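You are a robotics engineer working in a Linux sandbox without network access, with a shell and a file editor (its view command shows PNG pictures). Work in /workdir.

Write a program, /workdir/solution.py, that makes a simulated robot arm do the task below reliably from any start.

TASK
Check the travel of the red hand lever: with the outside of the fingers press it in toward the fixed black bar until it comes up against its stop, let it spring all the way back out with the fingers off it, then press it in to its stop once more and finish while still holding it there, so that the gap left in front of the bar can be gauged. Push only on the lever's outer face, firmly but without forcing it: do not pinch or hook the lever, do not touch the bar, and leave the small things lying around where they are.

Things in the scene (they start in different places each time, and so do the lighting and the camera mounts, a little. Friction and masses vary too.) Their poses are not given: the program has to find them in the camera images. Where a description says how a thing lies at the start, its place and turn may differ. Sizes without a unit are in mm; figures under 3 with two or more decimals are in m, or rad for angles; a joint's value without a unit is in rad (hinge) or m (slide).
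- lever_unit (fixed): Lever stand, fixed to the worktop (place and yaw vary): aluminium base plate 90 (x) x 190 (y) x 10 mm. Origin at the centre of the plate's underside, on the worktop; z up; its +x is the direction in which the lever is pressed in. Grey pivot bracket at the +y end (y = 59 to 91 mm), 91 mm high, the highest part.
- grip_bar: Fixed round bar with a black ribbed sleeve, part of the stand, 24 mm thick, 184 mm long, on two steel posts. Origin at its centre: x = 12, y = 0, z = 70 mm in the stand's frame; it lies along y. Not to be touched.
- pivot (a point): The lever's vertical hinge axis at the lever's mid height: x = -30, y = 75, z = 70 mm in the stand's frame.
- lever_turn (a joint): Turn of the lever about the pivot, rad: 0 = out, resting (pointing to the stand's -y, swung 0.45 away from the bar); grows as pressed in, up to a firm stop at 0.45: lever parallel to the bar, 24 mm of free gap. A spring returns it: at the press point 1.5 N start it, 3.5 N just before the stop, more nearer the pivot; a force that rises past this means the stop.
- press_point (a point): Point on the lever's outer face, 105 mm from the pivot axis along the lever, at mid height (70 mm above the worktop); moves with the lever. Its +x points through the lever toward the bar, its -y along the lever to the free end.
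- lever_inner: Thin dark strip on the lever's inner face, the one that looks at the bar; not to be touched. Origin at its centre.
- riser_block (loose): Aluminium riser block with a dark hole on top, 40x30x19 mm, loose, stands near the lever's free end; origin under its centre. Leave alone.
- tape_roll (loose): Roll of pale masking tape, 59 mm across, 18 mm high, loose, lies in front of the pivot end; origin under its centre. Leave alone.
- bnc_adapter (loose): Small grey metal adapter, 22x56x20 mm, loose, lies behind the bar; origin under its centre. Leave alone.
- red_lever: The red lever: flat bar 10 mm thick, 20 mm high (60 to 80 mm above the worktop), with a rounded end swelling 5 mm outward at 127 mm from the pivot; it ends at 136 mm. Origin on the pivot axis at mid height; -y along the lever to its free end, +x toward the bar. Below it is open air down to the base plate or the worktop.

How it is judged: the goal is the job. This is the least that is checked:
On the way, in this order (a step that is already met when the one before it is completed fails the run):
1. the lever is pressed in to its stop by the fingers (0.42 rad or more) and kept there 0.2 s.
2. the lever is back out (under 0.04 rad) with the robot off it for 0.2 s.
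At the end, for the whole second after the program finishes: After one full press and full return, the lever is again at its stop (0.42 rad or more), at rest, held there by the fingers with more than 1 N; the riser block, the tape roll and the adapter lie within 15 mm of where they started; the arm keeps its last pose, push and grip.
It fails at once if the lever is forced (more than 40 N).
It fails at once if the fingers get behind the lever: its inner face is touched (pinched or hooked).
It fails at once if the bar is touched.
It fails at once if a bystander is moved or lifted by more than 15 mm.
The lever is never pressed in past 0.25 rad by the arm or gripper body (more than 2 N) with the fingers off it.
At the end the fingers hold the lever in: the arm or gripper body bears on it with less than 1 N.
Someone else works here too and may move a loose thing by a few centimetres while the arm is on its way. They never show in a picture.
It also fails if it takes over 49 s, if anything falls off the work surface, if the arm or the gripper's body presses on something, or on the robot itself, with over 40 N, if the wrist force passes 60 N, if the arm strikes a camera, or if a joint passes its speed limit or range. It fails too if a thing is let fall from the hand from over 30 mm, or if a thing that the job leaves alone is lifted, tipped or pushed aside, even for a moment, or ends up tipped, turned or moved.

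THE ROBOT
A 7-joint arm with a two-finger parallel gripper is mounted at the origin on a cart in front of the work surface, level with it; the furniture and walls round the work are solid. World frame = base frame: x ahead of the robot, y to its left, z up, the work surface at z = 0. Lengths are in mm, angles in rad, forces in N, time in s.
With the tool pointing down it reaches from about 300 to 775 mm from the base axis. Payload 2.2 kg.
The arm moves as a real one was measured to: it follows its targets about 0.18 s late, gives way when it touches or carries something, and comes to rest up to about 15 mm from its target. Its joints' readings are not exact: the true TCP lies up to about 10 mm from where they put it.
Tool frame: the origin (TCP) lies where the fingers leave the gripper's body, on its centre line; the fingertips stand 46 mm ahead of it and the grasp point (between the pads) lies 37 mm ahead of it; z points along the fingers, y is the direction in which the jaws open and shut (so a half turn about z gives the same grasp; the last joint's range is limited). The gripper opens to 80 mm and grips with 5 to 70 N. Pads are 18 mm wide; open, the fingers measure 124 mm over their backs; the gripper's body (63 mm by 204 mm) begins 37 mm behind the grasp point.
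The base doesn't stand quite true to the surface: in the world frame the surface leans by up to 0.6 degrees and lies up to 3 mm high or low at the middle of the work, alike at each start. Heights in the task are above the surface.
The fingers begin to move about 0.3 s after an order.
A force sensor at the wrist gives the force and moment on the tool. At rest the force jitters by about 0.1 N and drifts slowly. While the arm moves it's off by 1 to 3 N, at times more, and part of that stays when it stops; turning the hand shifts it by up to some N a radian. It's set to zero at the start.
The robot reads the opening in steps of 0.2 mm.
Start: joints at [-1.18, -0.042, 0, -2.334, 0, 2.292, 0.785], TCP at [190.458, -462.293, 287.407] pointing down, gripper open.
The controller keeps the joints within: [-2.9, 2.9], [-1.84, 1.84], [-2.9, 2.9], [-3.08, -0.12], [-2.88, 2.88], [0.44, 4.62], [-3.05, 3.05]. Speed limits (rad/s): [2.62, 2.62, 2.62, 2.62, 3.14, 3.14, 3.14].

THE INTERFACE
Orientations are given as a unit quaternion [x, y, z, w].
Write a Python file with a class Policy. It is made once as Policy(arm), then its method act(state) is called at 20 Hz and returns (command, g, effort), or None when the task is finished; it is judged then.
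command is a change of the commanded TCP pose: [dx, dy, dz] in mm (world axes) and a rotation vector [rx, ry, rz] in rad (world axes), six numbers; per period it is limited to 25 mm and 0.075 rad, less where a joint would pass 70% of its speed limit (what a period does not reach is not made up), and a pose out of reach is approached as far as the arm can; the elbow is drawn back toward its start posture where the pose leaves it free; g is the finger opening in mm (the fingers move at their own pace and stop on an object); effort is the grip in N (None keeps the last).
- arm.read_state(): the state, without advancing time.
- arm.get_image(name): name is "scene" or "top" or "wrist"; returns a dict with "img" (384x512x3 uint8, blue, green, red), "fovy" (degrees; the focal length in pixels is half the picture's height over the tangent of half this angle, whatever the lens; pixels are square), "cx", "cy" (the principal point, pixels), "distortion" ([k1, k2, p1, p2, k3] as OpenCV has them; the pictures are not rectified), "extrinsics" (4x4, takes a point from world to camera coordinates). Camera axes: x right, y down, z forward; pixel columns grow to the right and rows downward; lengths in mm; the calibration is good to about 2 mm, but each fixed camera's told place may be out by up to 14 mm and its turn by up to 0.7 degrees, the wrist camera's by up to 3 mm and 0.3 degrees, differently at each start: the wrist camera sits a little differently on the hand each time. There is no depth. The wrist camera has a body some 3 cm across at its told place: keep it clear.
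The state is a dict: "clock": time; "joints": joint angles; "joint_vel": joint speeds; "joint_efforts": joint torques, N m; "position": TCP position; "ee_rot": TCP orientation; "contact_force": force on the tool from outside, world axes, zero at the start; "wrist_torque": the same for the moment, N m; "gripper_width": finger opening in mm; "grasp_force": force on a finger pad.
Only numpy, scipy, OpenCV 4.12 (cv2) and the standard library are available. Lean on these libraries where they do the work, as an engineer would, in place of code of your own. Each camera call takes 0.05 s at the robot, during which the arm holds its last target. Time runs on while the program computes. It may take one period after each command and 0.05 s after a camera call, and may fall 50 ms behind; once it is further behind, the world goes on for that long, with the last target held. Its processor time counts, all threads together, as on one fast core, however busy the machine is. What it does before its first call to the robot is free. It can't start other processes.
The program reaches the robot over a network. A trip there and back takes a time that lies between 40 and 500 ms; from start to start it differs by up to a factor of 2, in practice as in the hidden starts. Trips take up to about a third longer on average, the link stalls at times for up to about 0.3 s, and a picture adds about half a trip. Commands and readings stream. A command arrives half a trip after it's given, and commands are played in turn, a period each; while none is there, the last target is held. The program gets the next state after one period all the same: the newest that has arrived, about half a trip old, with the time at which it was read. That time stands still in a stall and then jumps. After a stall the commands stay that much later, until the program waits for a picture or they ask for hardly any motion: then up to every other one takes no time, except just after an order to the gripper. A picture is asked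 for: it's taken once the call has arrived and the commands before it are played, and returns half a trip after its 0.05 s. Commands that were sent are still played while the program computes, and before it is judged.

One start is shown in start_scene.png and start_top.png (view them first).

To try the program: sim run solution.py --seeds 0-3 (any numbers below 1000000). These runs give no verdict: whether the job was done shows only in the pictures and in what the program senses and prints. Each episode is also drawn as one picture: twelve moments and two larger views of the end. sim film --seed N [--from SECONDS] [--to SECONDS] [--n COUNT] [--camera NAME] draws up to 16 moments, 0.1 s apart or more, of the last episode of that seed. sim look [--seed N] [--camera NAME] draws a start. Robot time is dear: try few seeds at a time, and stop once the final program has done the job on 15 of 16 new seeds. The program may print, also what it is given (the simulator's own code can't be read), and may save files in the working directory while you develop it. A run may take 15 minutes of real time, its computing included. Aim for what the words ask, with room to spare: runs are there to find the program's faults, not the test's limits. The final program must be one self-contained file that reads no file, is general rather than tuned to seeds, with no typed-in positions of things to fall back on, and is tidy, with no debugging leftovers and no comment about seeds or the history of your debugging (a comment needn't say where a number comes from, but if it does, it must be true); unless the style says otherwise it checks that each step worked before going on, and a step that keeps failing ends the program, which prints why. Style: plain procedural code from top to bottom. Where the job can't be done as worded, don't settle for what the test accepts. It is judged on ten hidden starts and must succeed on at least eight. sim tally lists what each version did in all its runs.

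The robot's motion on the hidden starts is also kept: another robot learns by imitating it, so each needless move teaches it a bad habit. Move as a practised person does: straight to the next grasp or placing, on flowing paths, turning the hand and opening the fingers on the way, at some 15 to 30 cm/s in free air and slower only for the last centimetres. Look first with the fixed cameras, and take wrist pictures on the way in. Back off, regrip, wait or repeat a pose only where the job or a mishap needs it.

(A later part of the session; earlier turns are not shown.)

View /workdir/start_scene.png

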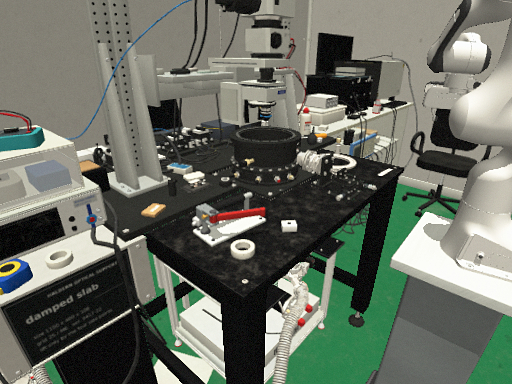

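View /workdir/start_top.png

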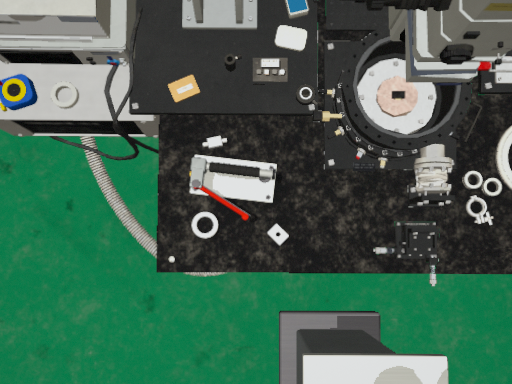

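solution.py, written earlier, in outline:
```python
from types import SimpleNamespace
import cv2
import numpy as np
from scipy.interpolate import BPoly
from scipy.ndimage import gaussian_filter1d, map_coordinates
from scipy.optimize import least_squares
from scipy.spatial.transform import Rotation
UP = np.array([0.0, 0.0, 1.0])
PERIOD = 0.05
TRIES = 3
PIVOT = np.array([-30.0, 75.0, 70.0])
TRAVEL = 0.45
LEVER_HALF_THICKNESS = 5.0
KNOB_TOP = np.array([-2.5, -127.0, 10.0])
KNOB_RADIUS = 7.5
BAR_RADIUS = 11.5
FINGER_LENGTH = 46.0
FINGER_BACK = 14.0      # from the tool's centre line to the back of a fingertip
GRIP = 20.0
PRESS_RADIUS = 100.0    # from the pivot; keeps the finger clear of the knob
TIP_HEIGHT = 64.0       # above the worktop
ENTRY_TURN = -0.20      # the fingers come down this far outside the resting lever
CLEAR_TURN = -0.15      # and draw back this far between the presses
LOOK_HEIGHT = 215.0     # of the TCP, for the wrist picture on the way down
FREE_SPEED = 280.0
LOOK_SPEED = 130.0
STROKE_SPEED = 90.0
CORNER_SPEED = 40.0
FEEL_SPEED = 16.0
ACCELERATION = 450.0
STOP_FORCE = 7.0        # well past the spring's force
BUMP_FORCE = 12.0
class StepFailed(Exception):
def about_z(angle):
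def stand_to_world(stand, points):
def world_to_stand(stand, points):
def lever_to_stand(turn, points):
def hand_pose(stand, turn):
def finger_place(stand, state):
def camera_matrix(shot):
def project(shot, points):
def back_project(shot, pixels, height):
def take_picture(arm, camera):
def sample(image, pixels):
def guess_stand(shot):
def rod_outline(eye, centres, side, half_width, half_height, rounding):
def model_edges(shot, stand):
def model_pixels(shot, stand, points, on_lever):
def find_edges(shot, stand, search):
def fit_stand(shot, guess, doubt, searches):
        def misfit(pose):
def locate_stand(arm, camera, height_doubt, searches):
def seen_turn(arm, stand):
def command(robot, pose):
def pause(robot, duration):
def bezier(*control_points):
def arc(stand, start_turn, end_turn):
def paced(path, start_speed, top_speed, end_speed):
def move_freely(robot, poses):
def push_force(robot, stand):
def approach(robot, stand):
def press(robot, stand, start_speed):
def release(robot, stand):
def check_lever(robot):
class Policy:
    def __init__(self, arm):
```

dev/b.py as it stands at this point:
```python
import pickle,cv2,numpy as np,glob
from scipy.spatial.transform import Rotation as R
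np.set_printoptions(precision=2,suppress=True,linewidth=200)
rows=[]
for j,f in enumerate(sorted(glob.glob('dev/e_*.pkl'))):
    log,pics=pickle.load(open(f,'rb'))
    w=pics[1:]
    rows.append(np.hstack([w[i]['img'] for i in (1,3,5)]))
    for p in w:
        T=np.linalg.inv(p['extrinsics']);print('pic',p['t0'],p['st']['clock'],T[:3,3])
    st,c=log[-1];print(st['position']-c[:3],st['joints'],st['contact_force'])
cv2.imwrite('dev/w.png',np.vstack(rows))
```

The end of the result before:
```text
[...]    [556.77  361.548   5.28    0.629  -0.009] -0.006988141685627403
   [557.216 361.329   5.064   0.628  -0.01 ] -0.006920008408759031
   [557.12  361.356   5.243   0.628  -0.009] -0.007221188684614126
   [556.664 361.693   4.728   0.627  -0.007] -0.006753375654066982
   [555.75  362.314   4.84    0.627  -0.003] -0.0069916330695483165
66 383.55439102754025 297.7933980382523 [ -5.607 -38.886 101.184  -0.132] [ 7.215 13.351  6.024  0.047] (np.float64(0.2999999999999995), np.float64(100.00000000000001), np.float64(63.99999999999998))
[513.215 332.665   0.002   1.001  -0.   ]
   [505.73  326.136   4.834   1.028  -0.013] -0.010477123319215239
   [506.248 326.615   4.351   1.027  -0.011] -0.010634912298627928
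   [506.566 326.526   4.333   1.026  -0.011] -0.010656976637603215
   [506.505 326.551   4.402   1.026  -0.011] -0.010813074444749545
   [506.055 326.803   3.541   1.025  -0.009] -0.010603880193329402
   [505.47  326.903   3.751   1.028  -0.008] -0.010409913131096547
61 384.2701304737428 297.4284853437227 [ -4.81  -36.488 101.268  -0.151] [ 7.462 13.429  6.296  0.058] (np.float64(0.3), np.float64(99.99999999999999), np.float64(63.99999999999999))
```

```bash
cd /workdir; cat solution.py dev/logtail.py > dev/logged.py; sim run dev/logged.py --seeds 11-12
cat > dev/c.py <<'E'
import sys;sys.path.insert(0,'.')
from solution import *
import pickle,glob
np.set_printoptions(precision=3,suppress=True,linewidth=200)
rows=[]
step=int(sys.argv[1])
for f in sys.argv[2:] or sorted(glob.glob('dev/r_*.pkl')):
    log,pics,fits=pickle.load(open(f,'rb'));print(f)
    for x in fits: print('  fit',x)
    stand=fits[1];ks=[p['k'] for p in pics]
    rows.append(np.hstack([p['img'] for p in pics[1:4]]))
    for i,(st,t,f0,cpu) in enumerate(log):
        if step and i>=ks[1]-4 and (i%step==0 or i in ks):
            c=finger_place(stand,dict(position=t[:3],ee_rot=[1,0,0,0]));m=finger_place(stand,st)
            F=about_z(-stand[3]).apply(st['contact_force']-f0)
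            ye=(Rotation.from_quat(st['ee_rot'])*(about_z(t[3])*Rotation.from_euler('x',np.pi)).inv()).as_rotvec()
            print(f"{i} {st['clock']:.2f} cmd {c[0]*100:6.1f} {c[1]:5.1f} {c[2]:5.1f} | meas {m[0]*100:6.1f} {m[1]:5.1f} {m[2]:5.1f} | F {F.round(1)} e{ye.round(2)} w{st['gripper_width']:.1f} g{st['grasp_force']:.1f}",'PIC %.3f'%cpu if i in ks else '')
cv2.imwrite('dev/w.png',np.vstack(rows))
E
python3 dev/c.py 2
```

View /workdir/dev/w.png

```text
seed 11: ran (12.52 s)
  peaks (forces smoothed over 0.04 s; joint_speed as a share of its limit): {'wrist_N': 14.07, 'joint_speed': 0.42}
  printed:
    pressed to the stop: lever at 0.436 rad, held with 9.8 N
    sprung back: lever at -0.010 rad, fingers 12 mm off it
    pressed to the stop: lever at 0.434 rad, held with 8.3 N
    /workdir/dev/r_26225.pkl
seed 12: ran (11.66 s)
  peaks (forces smoothed over 0.04 s; joint_speed as a share of its limit): {'wrist_N': 14.86, 'joint_speed': 0.43}
  printed:
    pressed to the stop: lever at 0.441 rad, held with 10.5 N
    sprung back: lever at -0.007 rad, fingers 11 mm off it
    pressed to the stop: lever at 0.439 rad, held with 8.4 N
    /workdir/dev/r_25589.pkl
seed 11 drawn, picture: /workdir/pics/film_13_11.png
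seed 12 drawn, picture: /workdir/pics/film_13_12.png
2 run
dev/r_25589.pkl
  fit [483.745 263.681   0.002  -0.029  -0.   ]
  fit [490.552 253.329   6.215  -0.004  -0.009]
  fit [490.929 249.886   1.736  -0.001   0.441]
  fit [491.017 254.17    4.621  -0.005  -0.007]
  fit [491.213 249.686   2.103   0.      0.439]
58 2.99 cmd   -5.0 142.5 179.4 | meas    6.3 223.1 217.7 | F [-0.4  0.3 -0. ] e[-0.01 -0.   -0.24] w0.5 g0.0 
60 3.09 cmd   -9.3 131.4 168.6 | meas    6.0 215.0 214.2 | F [ 0.8 -2.   0.4] e[-0.01 -0.   -0.25] w0.5 g0.0 
62 3.19 cmd  -12.8 123.7 159.4 | meas    4.1 199.2 209.0 | F [ 0.3 -3.2  1.3] e[-0.01 -0.01 -0.22] w0.5 g0.0 PIC 0.024
64 3.57 cmd  -15.2 117.0 149.9 | meas  -12.7 141.9 169.4 | F [-0.1  1.3 -0.1] e[-0.    0.   -0.05] w0.5 g0.0 
66 3.67 cmd  -17.0 111.2 139.5 | meas  -13.9 136.9 161.9 | F [ 0.8 -0.8  0.2] e[-0.    0.01 -0.06] w0.5 g0.0 
68 3.77 cmd  -18.3 106.7 128.2 | meas  -14.6 131.9 156.7 | F [-0.4 -0.9  0.8] e[-0.    0.01 -0.06] w0.5 g0.0 
70 3.88 cmd  -19.1 103.5 116.3 | meas  -16.6 126.3 150.0 | F [ 0.3  0.2 -0.2] e[-0.01  0.   -0.05] w0.5 g0.0 
72 3.98 cmd  -19.6 101.6 104.2 | meas  -18.9 121.1 141.0 | F [1.5 0.3 1.2] e[-0.01 -0.   -0.04] w0.5 g0.0 
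74 4.08 cmd  -19.9 100.5  92.0 | meas  -20.5 116.9 130.0 | F [-0.4  1.7  1. ] e[-0.01 -0.   -0.02] w0.5 g0.0 
76 4.17 cmd  -20.0 100.1  79.7 | meas  -21.2 114.0 117.8 | F [-0.4  0.6  0.9] e[-0.    0.   -0.01] w0.5 g0.0 
78 4.28 cmd  -20.0 100.0  69.8 | meas  -21.3 112.0 105.1 | F [-0.3  0.5 -0.1] e[-0.  0.  0.] w0.5 g0.0 
80 4.38 cmd  -20.0 100.0  64.0 | meas  -21.2 110.9  92.4 | F [ 0.8  0.4 -0.4] e[-0.    0.01  0.01] w0.5 g0.0 
82 4.47 cmd  -14.0 100.0  64.0 | meas  -21.3 110.4  80.3 | F [-0.4 -0.2  0.8] e[-0.    0.01 -0.05] w0.5 g0.0 
84 4.57 cmd   -5.4 100.0  64.0 | meas  -21.5 110.2  71.1 | F [-0.7 -0.3  0.3] e[-0.    0.01 -0.13] w0.5 g0.0 
86 4.67 cmd    3.3 100.0  64.0 | meas  -20.7 109.8  64.7 | F [-0.8  0.5 -0.5] e[-0.    0.02 -0.21] w0.5 g0.0 
88 4.78 cmd   12.0 100.0  64.0 | meas  -16.8 108.6  63.4 | F [0.2 0.5 0.4] e[-0.01  0.01 -0.24] w0.5 g0.0 
90 4.88 cmd   20.6 100.0  64.0 | meas  -10.0 106.7  64.6 | F [-0.3  0.6  1.1] e[-0.    0.01 -0.25] w0.5 g0.0 
92 4.97 cmd   29.3 100.0  64.0 | meas   -1.5 105.4  66.1 | F [-1.5 -0.1  0.5] e[ 0.    0.   -0.26] w0.5 g0.8 
94 5.08 cmd   37.9 100.0  64.0 | meas    5.9 105.6  66.0 | F [-2.9 -1.   1.5] e[ 0.    0.   -0.26] w0.5 g1.2 
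96 5.17 cmd   43.6 100.0  64.0 | meas   13.3 105.9  66.1 | F [-3.5  1.3  1.5] e[ 0.    0.   -0.23] w0.5 g1.3 
98 5.28 cmd   45.8 100.0  64.0 | meas   20.5 106.3  66.1 | F [-2.8 -0.8  2.4] e[ 0.    0.   -0.16] w0.5 g1.6 
100 5.37 cmd   47.4 100.0  64.0 | meas   26.7 106.4  66.2 | F [-3.6 -0.8  1.8] e[ 0.   0.  -0.1] w0.5 g1.7 
102 5.47 cmd   49.0 100.0  64.0 | meas   32.2 106.4  66.1 | F [-4.7 -2.1  3.5] e[ 0.    0.   -0.05] w0.5 g1.9 
104 5.57 cmd   50.6 100.0  64.0 | meas   35.0 106.3  66.2 | F [-3.8 -0.8  3. ] e[ 0.    0.   -0.03] w0.5 g1.9 
106 5.67 cmd   52.2 100.0  64.0 | meas   37.0 106.2  66.2 | F [-3.9 -1.   2.1] e[ 0.    0.   -0.02] w0.5 g2.0 
108 5.78 cmd   53.8 100.0  64.0 | meas   38.6 106.1  66.1 | F [-3.9 -0.5  3.1] e[ 0.   -0.   -0.02] w0.5 g2.0 
110 5.88 cmd   55.4 100.0  64.0 | meas   40.0 106.0  66.1 | F [-3.7 -0.9  3.2] e[-0.   -0.   -0.02] w0.5 g2.1 
112 5.97 cmd   57.0 100.0  64.0 | meas   41.3 105.8  66.1 | F [-4.1 -0.6  3.1] e[-0.   -0.   -0.01] w0.5 g2.2 
114 6.07 cmd   58.6 100.0  64.0 | meas   42.6 105.7  66.1 | F [-5.5 -0.4  4.3] e[-0.01 -0.   -0.01] w0.5 g3.2 
116 6.17 cmd   59.4 100.0  64.0 | meas   42.7 105.7  66.0 | F [-7.3 -1.2  6.6] e[-0.01 -0.   -0.01] w0.5 g4.1 
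118 6.28 cmd   59.4 100.0  64.0 | meas   42.8 105.8  66.1 | F [-8.5 -1.6  7. ] e[-0.01  0.   -0.01] w0.5 g4.7 
120 6.38 cmd   59.4 100.0  64.0 | meas   42.8 105.8  66.1 | F [-9.  -2.   8.3] e[-0.01  0.   -0.01] w0.5 g5.2 
121 6.42 cmd   59.4 100.0  64.0 | meas   42.9 105.7  66.1 | F [-9.4 -2.4  8.9] e[-0.01  0.   -0.01] w0.5 g5.5 PIC 0.014
122 6.59 cmd   58.4 100.0  64.0 | meas   43.0 105.8  66.0 | F [-10.5  -3.   10.7] e[-0.01  0.01 -0.01] w0.5 g6.2 
124 6.69 cmd   54.8 100.0  64.0 | meas   43.0 105.8  66.0 | F [-10.4  -2.9  11.2] e[-0.01  0.01 -0.01] w0.5 g6.3 
126 6.79 cmd   46.7 100.0  64.0 | meas   43.0 105.7  66.0 | F [-10.2  -2.9  11. ] e[-0.01  0.01 -0.01] w0.5 g6.2 
128 6.89 cmd   34.9 100.0  64.0 | meas   42.9 105.7  66.0 | F [-9.5 -4.1 10.8] e[-0.01  0.01  0.09] w0.5 g5.8 
130 6.98 cmd   22.2 100.0  64.0 | meas   42.5 105.7  66.0 | F [-5.8 -3.5  9.5] e[-0.01  0.01  0.22] w0.5 g4.0 
132 7.09 cmd    9.5 100.0  64.0 | meas   40.0 105.0  65.0 | F [-1.8 -1.8  6.5] e[-0.01  0.01  0.31] w0.5 g2.5 
134 7.19 cmd   -2.3 100.0  64.0 | meas   32.7 103.3  62.8 | F [-4.4 -2.8  6.9] e[-0.01  0.02  0.34] w0.5 g2.1 
136 7.29 cmd  -10.4 100.0  64.0 | meas   20.5 101.1  60.3 | F [-3.9 -2.6  3.7] e[-0.01  0.02  0.31] w0.5 g1.6 
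138 7.39 cmd  -14.0 100.0  64.0 | meas    6.2  99.6  58.4 | F [-2.4 -1.9  3.8] e[-0.01  0.02  0.23] w0.5 g1.1 
140 7.49 cmd  -15.0 100.0  64.0 | meas   -6.6  98.9  57.6 | F [-0.4  0.5  1.1] e[-0.01  0.02  0.15] w0.5 g0.0 
142 7.58 cmd  -15.0 100.0  64.0 | meas  -13.7  98.0  57.4 | F [-0.4  0.   1.8] e[-0.01  0.02  0.09] w0.5 g0.0 
144 7.69 cmd  -15.0 100.0  64.0 | meas  -16.2  97.6  57.5 | F [-0.5 -0.   0.7] e[-0.01  0.02  0.05] w0.5 g0.0 
146 7.79 cmd  -15.0 100.0  64.0 | meas  -14.9  97.8  57.4 | F [0.  0.3 0.9] e[-0.01  0.02  0.04] w0.5 g0.0 PIC 0.016
148 8.00 cmd  -12.7 100.0  64.0 | meas  -11.5  98.5  57.4 | F [-0.1 -0.  -0.2] e[-0.01  0.01  0.  ] w0.5 g0.0 
150 8.10 cmd   -6.2 100.0  64.0 | meas  -11.4  98.5  57.4 | F [-0.2  0.2 -0. ] e[-0.01  0.01 -0.06] w0.5 g0.0 
152 8.20 cmd    2.6 100.0  64.0 | meas  -11.3  98.6  57.4 | F [ 0.   0.1 -0.1] e[-0.01  0.01 -0.15] w0.5 g0.0 
154 8.30 cmd   11.4 100.0  64.0 | meas  -10.7  98.7  57.4 | F [-0.5 -0.1 -0.4] e[-0.01  0.01 -0.21] w0.5 g0.0 
156 8.40 cmd   20.2 100.0  64.0 | meas   -7.2  99.7  57.4 | F [-0.7  0.6  0.4] e[-0.01  0.01 -0.24] w0.5 g0.0 
158 8.50 cmd   29.0 100.0  64.0 | meas   -0.2 101.5  57.8 | F [-1.1  2.6 -0.5] e[-0.01  0.01 -0.25] w0.5 g0.9 
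160 8.60 cmd   37.7 100.0  64.0 | meas    7.1 102.9  59.0 | F [-2.3  1.2 -1.6] e[-0.01  0.01 -0.26] w0.5 g1.0 
162 8.70 cmd   43.6 100.0  64.0 | meas   14.3 103.9  60.6 | F [-2.5  1.5 -1.2] e[-0.    0.01 -0.23] w0.5 g1.1 
164 8.80 cmd   45.8 100.0  64.0 | meas   21.4 104.7  62.0 | F [-2.4  1.5 -1.5] e[ 0.    0.   -0.16] w0.5 g1.2 
166 8.90 cmd   47.4 100.0  64.0 | meas   27.7 105.0  62.5 | F [-3.3  0.6 -0.9] e[ 0.    0.   -0.09] w0.5 g1.3 
168 9.00 cmd   49.0 100.0  64.0 | meas   32.3 105.0  62.4 | F [-2.6  0.4 -0. ] e[ 0.    0.   -0.05] w0.5 g1.6 
170 9.10 cmd   50.6 100.0  64.0 | meas   34.5 104.8  62.4 | F [-3.1 -0.5  0.5] e[ 0.    0.   -0.03] w0.5 g1.7 
172 9.20 cmd   52.2 100.0  64.0 | meas   35.3 104.8  62.4 | F [-3.7 -1.   0.2] e[ 0.    0.01 -0.03] w0.5 g1.7 
174 9.30 cmd   53.8 100.0  64.0 | meas   35.9 104.8  62.4 | F [-3.7 -0.9  0.1] e[ 0.    0.01 -0.02] w0.5 g1.7 
176 9.40 cmd   55.4 100.0  64.0 | meas   36.8 104.7  62.5 | F [-3.9 -0.9  0.1] e[ 0.    0.01 -0.02] w0.5 g1.7 
178 9.50 cmd   57.0 100.0  64.0 | meas   38.2 104.6  62.5 | F [-3.7 -0.4  0.5] e[ 0.    0.01 -0.02] w0.5 g1.8 
180 9.60 cmd   58.6 100.0  64.0 | meas   39.7 104.4  62.5 | F [-3.8 -0.5  0.3] e[-0.    0.01 -0.02] w0.5 g1.9 
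182 9.69 cmd   60.2 100.0  64.0 | meas   41.1 104.3  62.5 | F [-4.  -0.5  0. ] e[-0.    0.01 -0.02] w0.5 g2.0 
184 9.80 cmd   61.8 100.0  64.0 | meas   41.7 104.3  62.5 | F [-6.8 -0.1  1.7] e[-0.    0.01 -0.02] w0.5 g3.5 
186 9.90 cmd   62.6 100.0  64.0 | meas   41.7 104.3  62.5 | F [-7.1  0.   1.3] e[-0.    0.01 -0.01] w0.5 g3.5 
188 10.00 cmd   62.6 100.0  64.0 | meas   41.8 104.3  62.6 | F [-7.9 -0.   1.7] e[-0.    0.01 -0.01] w0.5 g4.0 
190 10.10 cmd   62.6 100.0  64.0 | meas   41.8 104.4  62.6 | F [-8.4  0.1  1.8] e[-0.01  0.01 -0.01] w0.5 g4.2 
191 10.15 cmd   62.6 100.0  64.0 | meas   41.9 104.4  62.6 | F [-8.5  0.3  1.8] e[-0.01  0.02 -0.01] w0.5 g4.2 PIC 0.018
192 10.32 cmd   62.6 100.0  64.0 | meas   41.8 104.4  62.6 | F [-8.4  0.1  2.3] e[-0.01  0.02 -0.01] w0.5 g4.3 
dev/r_26225.pkl
  fit [505.304 350.285   0.002  -0.169  -0.   ]
  fit [527.266 350.44   11.003  -0.147   0.   ]
  fit [531.102 343.684  -0.861  -0.146   0.436]
  fit [529.828 348.739   3.543  -0.153  -0.01 ]
  fit [531.34  343.562  -0.397  -0.144   0.434]
64 3.31 cmd   -3.0 161.9 174.0 | meas   10.3 232.7 209.4 | F [ 0.6  0.7 -0. ] e[-0.01 -0.01 -0.14] w0.5 g0.0 
66 3.40 cmd   -7.9 151.1 163.6 | meas    6.2 212.2 201.0 | F [ 0.3  1.7 -0.4] e[-0.01 -0.01 -0.12] w0.5 g0.0 
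68 3.48 cmd  -11.7 143.0 154.9 | meas    2.0 195.4 192.1 | F [1.3 1.7 1.7] e[-0.01 -0.01 -0.1 ] w0.5 g0.0 PIC 0.019
70 3.75 cmd  -14.1 133.7 147.1 | meas  -11.3 161.3 162.1 | F [-0.2  2.3 -1.1] e[-0.    0.01 -0.03] w0.5 g0.0 
72 3.84 cmd  -15.9 124.4 138.7 | meas  -12.3 157.5 156.6 | F [ 1.2  0.3 -0.8] e[-0.    0.02 -0.05] w0.5 g0.0 
74 3.95 cmd  -17.4 115.9 129.3 | meas  -12.4 151.9 152.9 | F [0.5 0.9 0.5] e[-0.    0.01 -0.06] w0.5 g0.0 
76 4.05 cmd  -18.6 109.0 118.5 | meas  -13.8 144.6 148.7 | F [0.4 0.7 0.7] e[-0.01  0.01 -0.05] w0.5 g0.0 
78 4.15 cmd  -19.4 104.2 106.6 | meas  -16.0 136.4 142.3 | F [-0.6 -0.2 -0.4] e[-0.    0.01 -0.04] w0.5 g0.0 
80 4.24 cmd  -19.8 101.4  93.9 | meas  -17.9 128.9 134.1 | F [ 0.   1.6 -0.6] e[-0.    0.01 -0.03] w0.5 g0.0 
82 4.35 cmd  -20.0 100.3  81.0 | meas  -19.4 121.4 121.9 | F [1.8 0.7 0.1] e[-0.    0.01 -0.02] w0.5 g0.0 
84 4.45 cmd  -20.0 100.0  70.2 | meas  -19.9 116.1 108.9 | F [0.2 1.5 0.5] e[-0.    0.01 -0.01] w0.5 g0.0 
86 4.55 cmd  -20.0 100.0  64.0 | meas  -20.1 112.9  95.0 | F [-0.5  1.2  0.1] e[-0.    0.01 -0.  ] w0.5 g0.0 
88 4.65 cmd  -14.0 100.0  64.0 | meas  -20.1 111.3  81.5 | F [ 0.6 -0.7 -0.5] e[-0.    0.02 -0.06] w0.5 g0.0 
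90 4.75 cmd   -5.4 100.0  64.0 | meas  -20.1 110.7  70.1 | F [ 0.8  0.  -1.6] e[-0.    0.02 -0.14] w0.5 g0.0 
92 4.85 cmd    3.3 100.0  64.0 | meas  -19.6 110.5  63.1 | F [ 0.7 -0.3 -0.8] e[-0.01  0.02 -0.22] w0.5 g0.0 
94 4.95 cmd   12.0 100.0  64.0 | meas  -16.2 109.9  61.2 | F [ 1.4 -1.  -1.3] e[-0.01  0.02 -0.25] w0.5 g0.0 
96 5.04 cmd   20.6 100.0  64.0 | meas  -10.4 108.4  61.8 | F [-0.1 -1.6  0.1] e[-0.01  0.02 -0.27] w0.5 g0.0 
98 5.15 cmd   29.3 100.0  64.0 | meas   -1.5 107.0  62.9 | F [-0.2  0.3  0.6] e[-0.01  0.01 -0.27] w0.5 g0.0 
100 5.25 cmd   37.9 100.0  64.0 | meas    6.8 107.2  63.5 | F [-0.7 -0.2 -0.8] e[-0.    0.01 -0.27] w0.5 g0.8 
102 5.35 cmd   43.6 100.0  64.0 | meas   14.0 107.6  63.4 | F [-1.8 -0.   0.3] e[-0.    0.01 -0.25] w0.5 g1.1 
104 5.45 cmd   45.8 100.0  64.0 | meas   21.1 108.1  63.5 | F [-2.3 -1.2  0.1] e[-0.    0.01 -0.17] w0.5 g1.3 
106 5.55 cmd   47.4 100.0  64.0 | meas   27.8 108.5  63.5 | F [-2.  -1.2  0.9] e[ 0.    0.01 -0.1 ] w0.5 g1.4 
108 5.64 cmd   49.0 100.0  64.0 | meas   32.4 108.7  63.6 | F [-2.9 -1.8  0.5] e[ 0.    0.01 -0.06] w0.5 g1.6 
110 5.75 cmd   50.6 100.0  64.0 | meas   35.5 108.7  63.6 | F [-3.  -2.9  1.1] e[ 0.    0.01 -0.03] w0.5 g1.6 
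112 5.85 cmd   52.2 100.0  64.0 | meas   37.3 108.8  63.5 | F [-2.7 -2.4  1.1] e[ 0.    0.   -0.02] w0.5 g1.6 
114 5.95 cmd   53.8 100.0  64.0 | meas   39.1 108.6  63.5 | F [-2.6 -1.9  1. ] e[-0.    0.   -0.02] w0.5 g1.7 
116 6.05 cmd   55.4 100.0  64.0 | meas   40.9 108.5  63.5 | F [-2.9 -2.1  0.9] e[-0.   -0.   -0.01] w0.5 g1.7 
118 6.15 cmd   57.0 100.0  64.0 | meas   42.2 108.4  63.5 | F [-2.9 -1.8  1.4] e[-0.01 -0.   -0.01] w0.5 g1.8 
120 6.25 cmd   58.6 100.0  64.0 | meas   43.5 108.3  63.5 | F [-3.1 -2.   1.1] e[-0.01 -0.   -0.01] w0.5 g1.9 
122 6.35 cmd   60.2 100.0  64.0 | meas   44.8 108.2  63.6 | F [-3.4 -2.5  1. ] e[-0.01 -0.   -0.01] w0.5 g2.0 
124 6.45 cmd   61.8 100.0  64.0 | meas   45.7 108.1  63.5 | F [-5.5 -2.4  2.9] e[-0.01  0.   -0.01] w0.5 g3.2 
126 6.55 cmd   63.4 100.0  64.0 | meas   45.8 108.1  63.6 | F [-6.  -2.8  3.4] e[-0.01  0.   -0.01] w0.5 g3.5 
128 6.65 cmd   65.0 100.0  64.0 | meas   45.9 108.1  63.6 | F [-6.8 -3.1  3.8] e[-0.01  0.01 -0.01] w0.5 g4.0 
130 6.75 cmd   65.0 100.0  64.0 | meas   46.0 108.1  63.7 | F [-7.8 -3.2  4.5] e[-0.01  0.01 -0.01] w0.5 g4.4 
132 6.85 cmd   65.0 100.0  64.0 | meas   46.0 108.2  63.7 | F [-8.3 -3.3  4.4] e[-0.01  0.01 -0.01] w0.5 g4.8 
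134 6.95 cmd   65.0 100.0  64.0 | meas   46.1 108.2  63.7 | F [-8.8 -4.   5.5] e[-0.01  0.01 -0.01] w0.5 g5.2 PIC 0.017
136 7.19 cmd   63.0 100.0  64.0 | meas   46.2 108.1  63.7 | F [-10.1  -5.2   7.7] e[-0.01  0.01 -0.01] w0.5 g6.0 
138 7.29 cmd   57.0 100.0  64.0 | meas   46.1 108.1  63.6 | F [-10.1  -5.3   8.2] e[-0.01  0.02 -0.01] w0.5 g6.1 
140 7.39 cmd   47.0 100.0  64.0 | meas   46.1 108.1  63.6 | F [-9.6 -5.4  8. ] e[-0.01  0.02 -0.01] w0.5 g5.8 
142 7.49 cmd   34.5 100.0  64.0 | meas   46.0 108.0  63.7 | F [-8.3 -6.9  7.9] e[-0.01  0.02  0.09] w0.5 g5.2 
144 7.58 cmd   21.8 100.0  64.0 | meas   45.4 107.9  63.6 | F [-3.8 -4.6  4. ] e[-0.02  0.02  0.22] w0.5 g2.4 
146 7.69 cmd    9.2 100.0  64.0 | meas   41.8 106.5  62.5 | F [-2.6 -3.3  5.1] e[-0.01  0.02  0.32] w0.5 g2.2 
148 7.79 cmd   -2.5 100.0  64.0 | meas   33.8 104.1  60.9 | F [-0.7 -3.2  4.1] e[-0.01  0.02  0.36] w0.5 g1.8 
150 7.89 cmd  -10.5 100.0  64.0 | meas   21.1 101.6  59.2 | F [-3.1 -3.5  1.4] e[-0.01  0.02  0.33] w0.5 g1.3 
152 7.99 cmd  -14.0 100.0  64.0 | meas    6.2  99.9  58.1 | F [-1.3 -0.6  1.9] e[-0.01  0.02  0.25] w0.5 g0.8 
154 8.09 cmd  -15.0 100.0  64.0 | meas   -6.8  99.1  57.7 | F [-1.1 -0.4  0.1] e[-0.01  0.02  0.16] w0.5 g0.0 
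156 8.19 cmd  -15.0 100.0  64.0 | meas  -14.7  98.7  57.7 | F [ 0.3 -0.7 -0.5] e[-0.01  0.01  0.09] w0.5 g0.0 
158 8.28 cmd  -15.0 100.0  64.0 | meas  -17.2  98.7  57.7 | F [ 1.  -1.2  0.1] e[-0.01  0.01  0.06] w0.5 g0.0 
160 8.39 cmd  -15.0 100.0  64.0 | meas  -16.0  98.5  57.7 | F [ 0.4 -1.1  0.1] e[-0.01  0.01  0.04] w0.5 g0.0 PIC 0.023
162 8.62 cmd  -12.7 100.0  64.0 | meas  -12.2  98.2  57.7 | F [-0.1  0.2  0.1] e[-0.01  0.01  0.  ] w0.5 g0.0 
164 8.72 cmd   -6.2 100.0  64.0 | meas  -12.1  98.2  57.7 | F [-0.4  0.5 -0.1] e[-0.01  0.01 -0.06] w0.5 g0.0 
166 8.82 cmd    2.6 100.0  64.0 | meas  -12.1  98.3  57.7 | F [-0.2  0.4  0.1] e[-0.01  0.01 -0.15] w0.5 g0.0 
168 8.93 cmd   11.4 100.0  64.0 | meas  -11.6  98.2  57.7 | F [-0.7  0.3  0.7] e[-0.02  0.01 -0.22] w0.5 g0.0 
170 9.03 cmd   20.2 100.0  64.0 | meas   -7.5  98.2  57.7 | F [-1.2 -0.5  0.1] e[-0.02  0.01 -0.25] w0.5 g0.0 
172 9.12 cmd   29.0 100.0  64.0 | meas    1.1  98.6  57.7 | F [-1.5  0.7 -0.3] e[-0.01  0.01 -0.27] w0.5 g0.8 
174 9.22 cmd   37.7 100.0  64.0 | meas    9.0  99.5  58.0 | F [-1.   1.8  0.9] e[-0.01  0.01 -0.27] w0.5 g1.0 
176 9.32 cmd   43.6 100.0  64.0 | meas   16.1 100.8  58.4 | F [-2.3  4.6 -0.8] e[-0.01  0.01 -0.25] w0.5 g1.1 
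178 9.43 cmd   45.8 100.0  64.0 | meas   22.8 102.2  59.3 | F [-3.2  3.  -1.3] e[-0.    0.01 -0.18] w0.5 g1.2 
180 9.53 cmd   47.4 100.0  64.0 | meas   29.0 103.5  60.4 | F [-2.7  2.1 -2.5] e[-0.    0.01 -0.1 ] w0.5 g1.2 
182 9.62 cmd   49.0 100.0  64.0 | meas   33.5 104.3  61.2 | F [-3.2  2.3 -1.5] e[ 0.    0.01 -0.05] w0.5 g1.3 
184 9.72 cmd   50.6 100.0  64.0 | meas   35.6 104.4  61.3 | F [-3.3  1.3 -0.6] e[ 0.    0.01 -0.03] w0.5 g1.4 
186 9.82 cmd   52.2 100.0  64.0 | meas   36.1 104.4  61.3 | F [-3.7  0.5 -0.2] e[ 0.    0.01 -0.03] w0.5 g1.5 
188 9.93 cmd   53.8 100.0  64.0 | meas   36.5 104.4  61.3 | F [-4.1  0.3  0. ] e[ 0.    0.01 -0.02] w0.5 g1.5 
190 10.02 cmd   55.4 100.0  64.0 | meas   37.1 104.4  61.3 | F [-3.9  0.3 -0.2] e[ 0.    0.01 -0.02] w0.5 g1.5 
192 10.12 cmd   57.0 100.0  64.0 | meas   38.4 104.3  61.3 | F [-4.   0.9  0. ] e[ 0.    0.01 -0.02] w0.5 g1.6 
194 10.22 cmd   58.6 100.0  64.0 | meas   40.0 104.1  61.3 | F [-3.7  0.4 -0.4] e[ 0.    0.01 -0.02] w0.5 g1.6 
196 10.32 cmd   60.2 100.0  64.0 | meas   41.7 104.0  61.3 | F [-3.9  0.6 -0.2] e[ 0.    0.01 -0.02] w0.5 g1.7 
198 10.43 cmd   61.8 100.0  64.0 | meas   43.3 103.9  61.3 | F [-4.   0.8 -0.2] e[ 0.    0.   -0.02] w0.5 g1.8 
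200 10.53 cmd   63.4 100.0  64.0 | meas   44.8 103.7  61.3 | F [-3.8  1.2 -0.4] e[-0.    0.   -0.01] w0.5 g1.8 
202 10.62 cmd   65.0 100.0  64.0 | meas   45.3 103.8  61.3 | F [-6.4  0.9  0.6] e[-0.    0.01 -0.01] w0.5 g3.1 
204 10.72 cmd   65.8 100.0  64.0 | meas   45.4 103.8  61.3 | F [-7.1  0.3  0.8] e[-0.    0.01 -0.01] w0.5 g3.4 
206 10.82 cmd   65.8 100.0  64.0 | meas   45.4 103.8  61.4 | F [-7.6  0.5  1. ] e[-0.    0.01 -0.01] w0.5 g3.6 
208 10.93 cmd   65.8 100.0  64.0 | meas   45.5 103.9  61.4 | F [-8.2  0.4  1. ] e[-0.01  0.01 -0.01] w0.5 g3.9 
209 10.97 cmd   65.8 100.0  64.0 | meas   45.5 103.9  61.4 | F [-8.2  0.4  1. ] e[-0.01  0.01 -0.01] w0.5 g3.9 PIC 0.018
210 11.16 cmd   65.8 100.0  64.0 | meas   45.5 104.0  61.4 | F [-8.3  0.7  1.3] e[-0.01  0.01 -0.01] w0.5 g4.0
```

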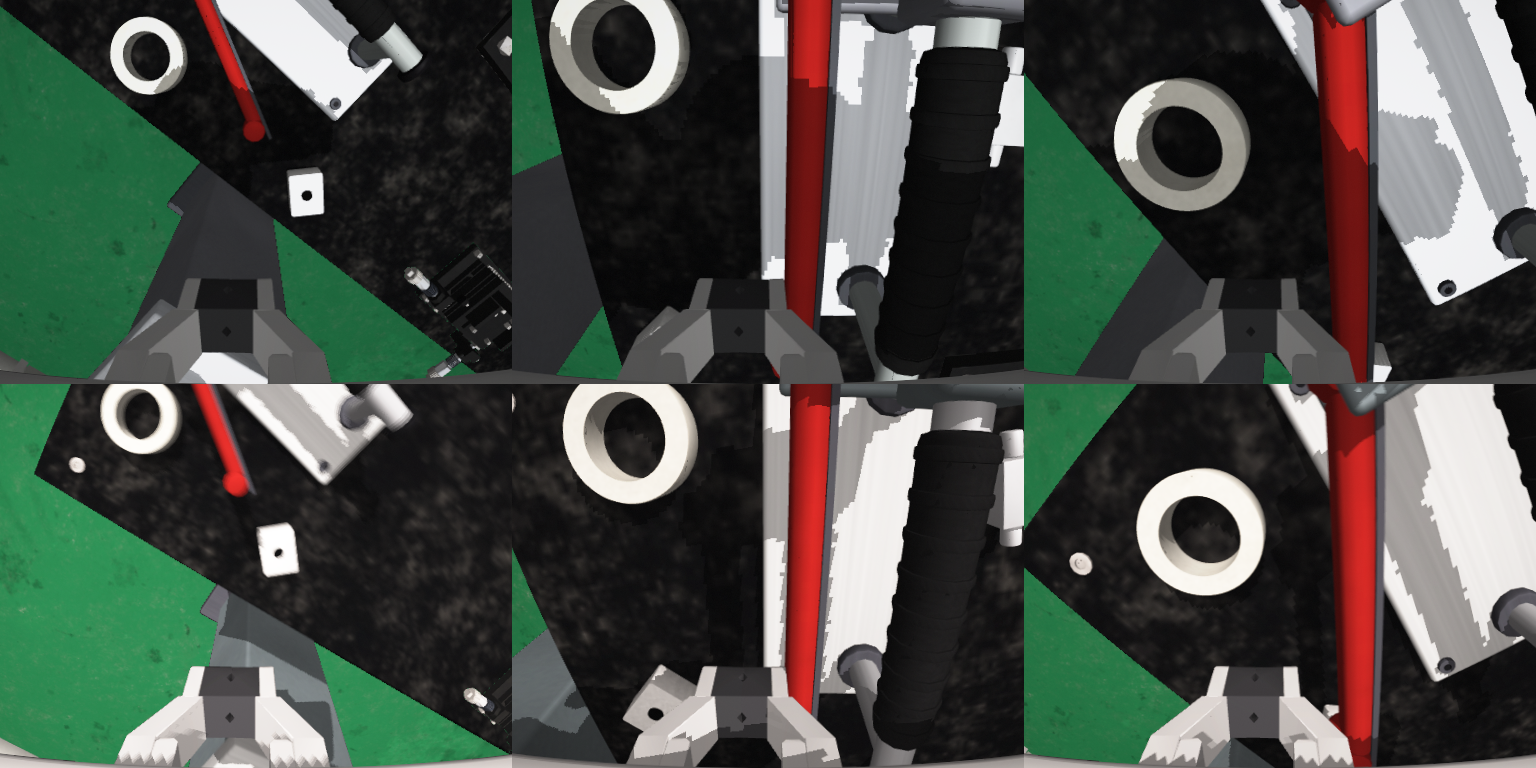

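```bash
cd /workdir; cat > dev/cal.py <<'E'
import sys;sys.path.insert(0,'.')
import solution as S
from solution import *
import pickle,glob
np.set_printoptions(precision=3,suppress=True,linewidth=200)
class A:
    def __init__(s,p): s.p=p
    def get_image(s,n): return s.p
views=[]
for f in sorted(glob.glob('dev/e_*.pkl')):
    log,pics=pickle.load(open(f,'rb'))
    for i in (4,6): views.append((f,take_picture(A(pics[i]),''),locate_stand(A(pics[i]),'',10,(12,6,3)),0))
for f in sorted(glob.glob('dev/r_*.pkl')):
    log,pics,fits=pickle.load(open(f,'rb'))
    for p,x in list(zip(pics,fits))[2:]: views.append((f,take_picture(A(p),''),x,.45*(x[4]>.2)))
names=np.repeat(np.arange(6),[24,24,12,36,16,20])
def edges(shot,pose,m):
    eye = world_to_stand(pose, np.linalg.inv(shot["extrinsics"])[:3, 3]);el=about_z(TRAVEL - pose[4]).apply(eye - PIVOT)
    c=np.linspace([0, -25, 0], [0, -112, 0], 24)
    a = np.linspace(np.pi*1.15, 1.85*np.pi, 12);n = np.c_[np.cos(a), np.sin(a), 0*a]
    return np.vstack([rod_outline(el,c,-1,m[0],10,m[1])[0],rod_outline(el,c,1,m[2],10,m[8])[0],np.array([m[3],-127,10])+m[4]*n,np.linspace([-45,-90,m[5]],[-45,90,m[5]],36),np.linspace([-41,-95,m[6]],[0,-95,m[6]],16),rod_outline(eye,np.linspace([12,-55,70],[12,40,70],20),-1,m[7],m[7],m[7])[0]])
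obs=[];X=[]
for f,shot,st,turn in views:
    pts,ol,e,ac=find_edges(shot,st,4);allp=model_edges(shot,st)[0]
    idx=np.array([np.argmin(np.linalg.norm(allp-p,axis=1)) for p in pts])
    ok=abs(np.sum((model_pixels(shot,st,pts,ol)-e)*ac,1))<3
    obs.append((shot,idx[ok],ol[ok],e[ok],ac[ok],turn));X.append(np.r_[st[:4],0,0])
m0=np.array([5,4.5,5,-2.5,7.5,9,9,11.5,4.5])
def one(o,q,m):
    shot,idx,ol,e,ac,turn=o;pose=np.r_[q[:4],turn];P=edges(shot,pose,m)[idx]
    P=np.where(ol[:,None],lever_to_stand(turn,P),P);P=Rotation.from_rotvec([q[4],q[5],0]).apply(P)
    return np.sum((project(shot,stand_to_world(pose,P))-e)*ac,1)
def res(x):
    Q=x[9:].reshape(-1,6)
    return np.r_[np.concatenate([one(o,q,x[:9]) for o,q in zip(obs,Q)]),(x[:9]-m0)/2,Q[:,4:].ravel()/.01]
s=least_squares(res,np.r_[m0,np.ravel(X)],loss='soft_l1',f_scale=.5,x_scale=np.r_[np.ones(9),np.tile([1,1,1,.01,.01,.01],len(X))],max_nfev=25)
print(s.x[:9],np.std(s.fun))
for v,o,q in zip(views,obs,s.x[9:].reshape(-1,6)):
    r=one(o,q,s.x[:9]);print(v[0],v[3],q,[(int((names[o[1]]==k).sum()),round(float(np.median(r[names[o[1]]==k])),1)) for k in range(6) if (names[o[1]]==k).any()])
E
python3 dev/cal.py
```

```text
[ 5.594  3.609  3.661 -3.245  7.071  5.849  9.217 11.721  2.717] 0.5013281253138675
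dev/e_24644.pkl 0 [492.937 241.007   5.037  -0.073   0.007  -0.007] [(24, -0.3), (24, -0.1), (12, -0.0), (28, 0.1), (16, 0.0), (18, -0.0)]
dev/e_24644.pkl 0 [492.315 241.414   3.993  -0.074   0.     -0.002] [(24, -0.0), (24, 0.1), (12, 0.0), (25, -0.2), (16, -0.0), (18, -0.3)]
dev/e_26323.pkl 0 [517.531 317.308   3.103  -0.152   0.012  -0.003] [(24, -0.2), (24, -0.1), (12, 0.0), (28, 0.0), (16, 0.0), (19, -0.1)]
dev/e_26323.pkl 0 [516.906 317.407   2.168  -0.152   0.005   0.002] [(24, 0.1), (24, 0.1), (12, 0.0), (25, -0.1), (16, 0.0), (19, -0.5)]
dev/e_26518.pkl 0 [558.469 360.818   5.639   0.624  -0.006  -0.012] [(24, -0.2), (24, -0.0), (12, -0.0), (29, 0.1), (16, -0.0), (20, -0.0)]
dev/e_26518.pkl 0 [557.507 361.228   4.741   0.624  -0.01   -0.007] [(24, 0.1), (24, -0.0), (12, -0.0), (26, -0.0), (7, -0.0), (16, -0.2)]
dev/e_28204.pkl 0 [507.284 326.546   4.884   1.023  -0.006  -0.007] [(24, -0.1), (24, -0.0), (12, 0.0), (29, 0.1), (16, -0.0), (16, -0.1)]
dev/e_28204.pkl 0 [506.64  326.678   4.045   1.024  -0.009  -0.005] [(24, -0.1), (24, -0.0), (12, 0.1), (27, 0.1), (16, -0.0), (17, -0.1)]
dev/r_25589.pkl 0.45 [490.951 250.937   3.026  -0.006   0.001  -0.   ] [(24, 0.1), (24, 0.1), (3, -0.1), (28, -0.1), (4, 0.1), (19, 0.0)]
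dev/r_25589.pkl 0.0 [491.288 253.723   4.935  -0.007   0.007  -0.005] [(24, -0.0), (24, -0.0), (24, 0.1), (16, -0.0), (4, -0.1)]
dev/r_25589.pkl 0.45 [491.218 251.25    3.399  -0.006  -0.002  -0.002] [(23, 0.1), (23, 0.1), (32, -0.1), (4, -0.0), (19, -0.2)]
dev/r_26225.pkl 0.45 [531.525 345.683   1.305  -0.154   0.     -0.008] [(23, -0.0), (24, -0.0), (29, -0.0), (4, 0.0), (18, -0.0)]
dev/r_26225.pkl 0.0 [530.173 348.124   3.926  -0.156   0.006  -0.01 ] [(24, -0.3), (24, -0.1), (25, 0.1), (16, -0.0), (5, 0.2)]
dev/r_26225.pkl 0.45 [531.777 345.345   2.049  -0.154   0.005  -0.012] [(24, -0.0), (24, 0.0), (3, -0.4), (30, -0.0), (4, 0.1), (18, 0.1)]
```

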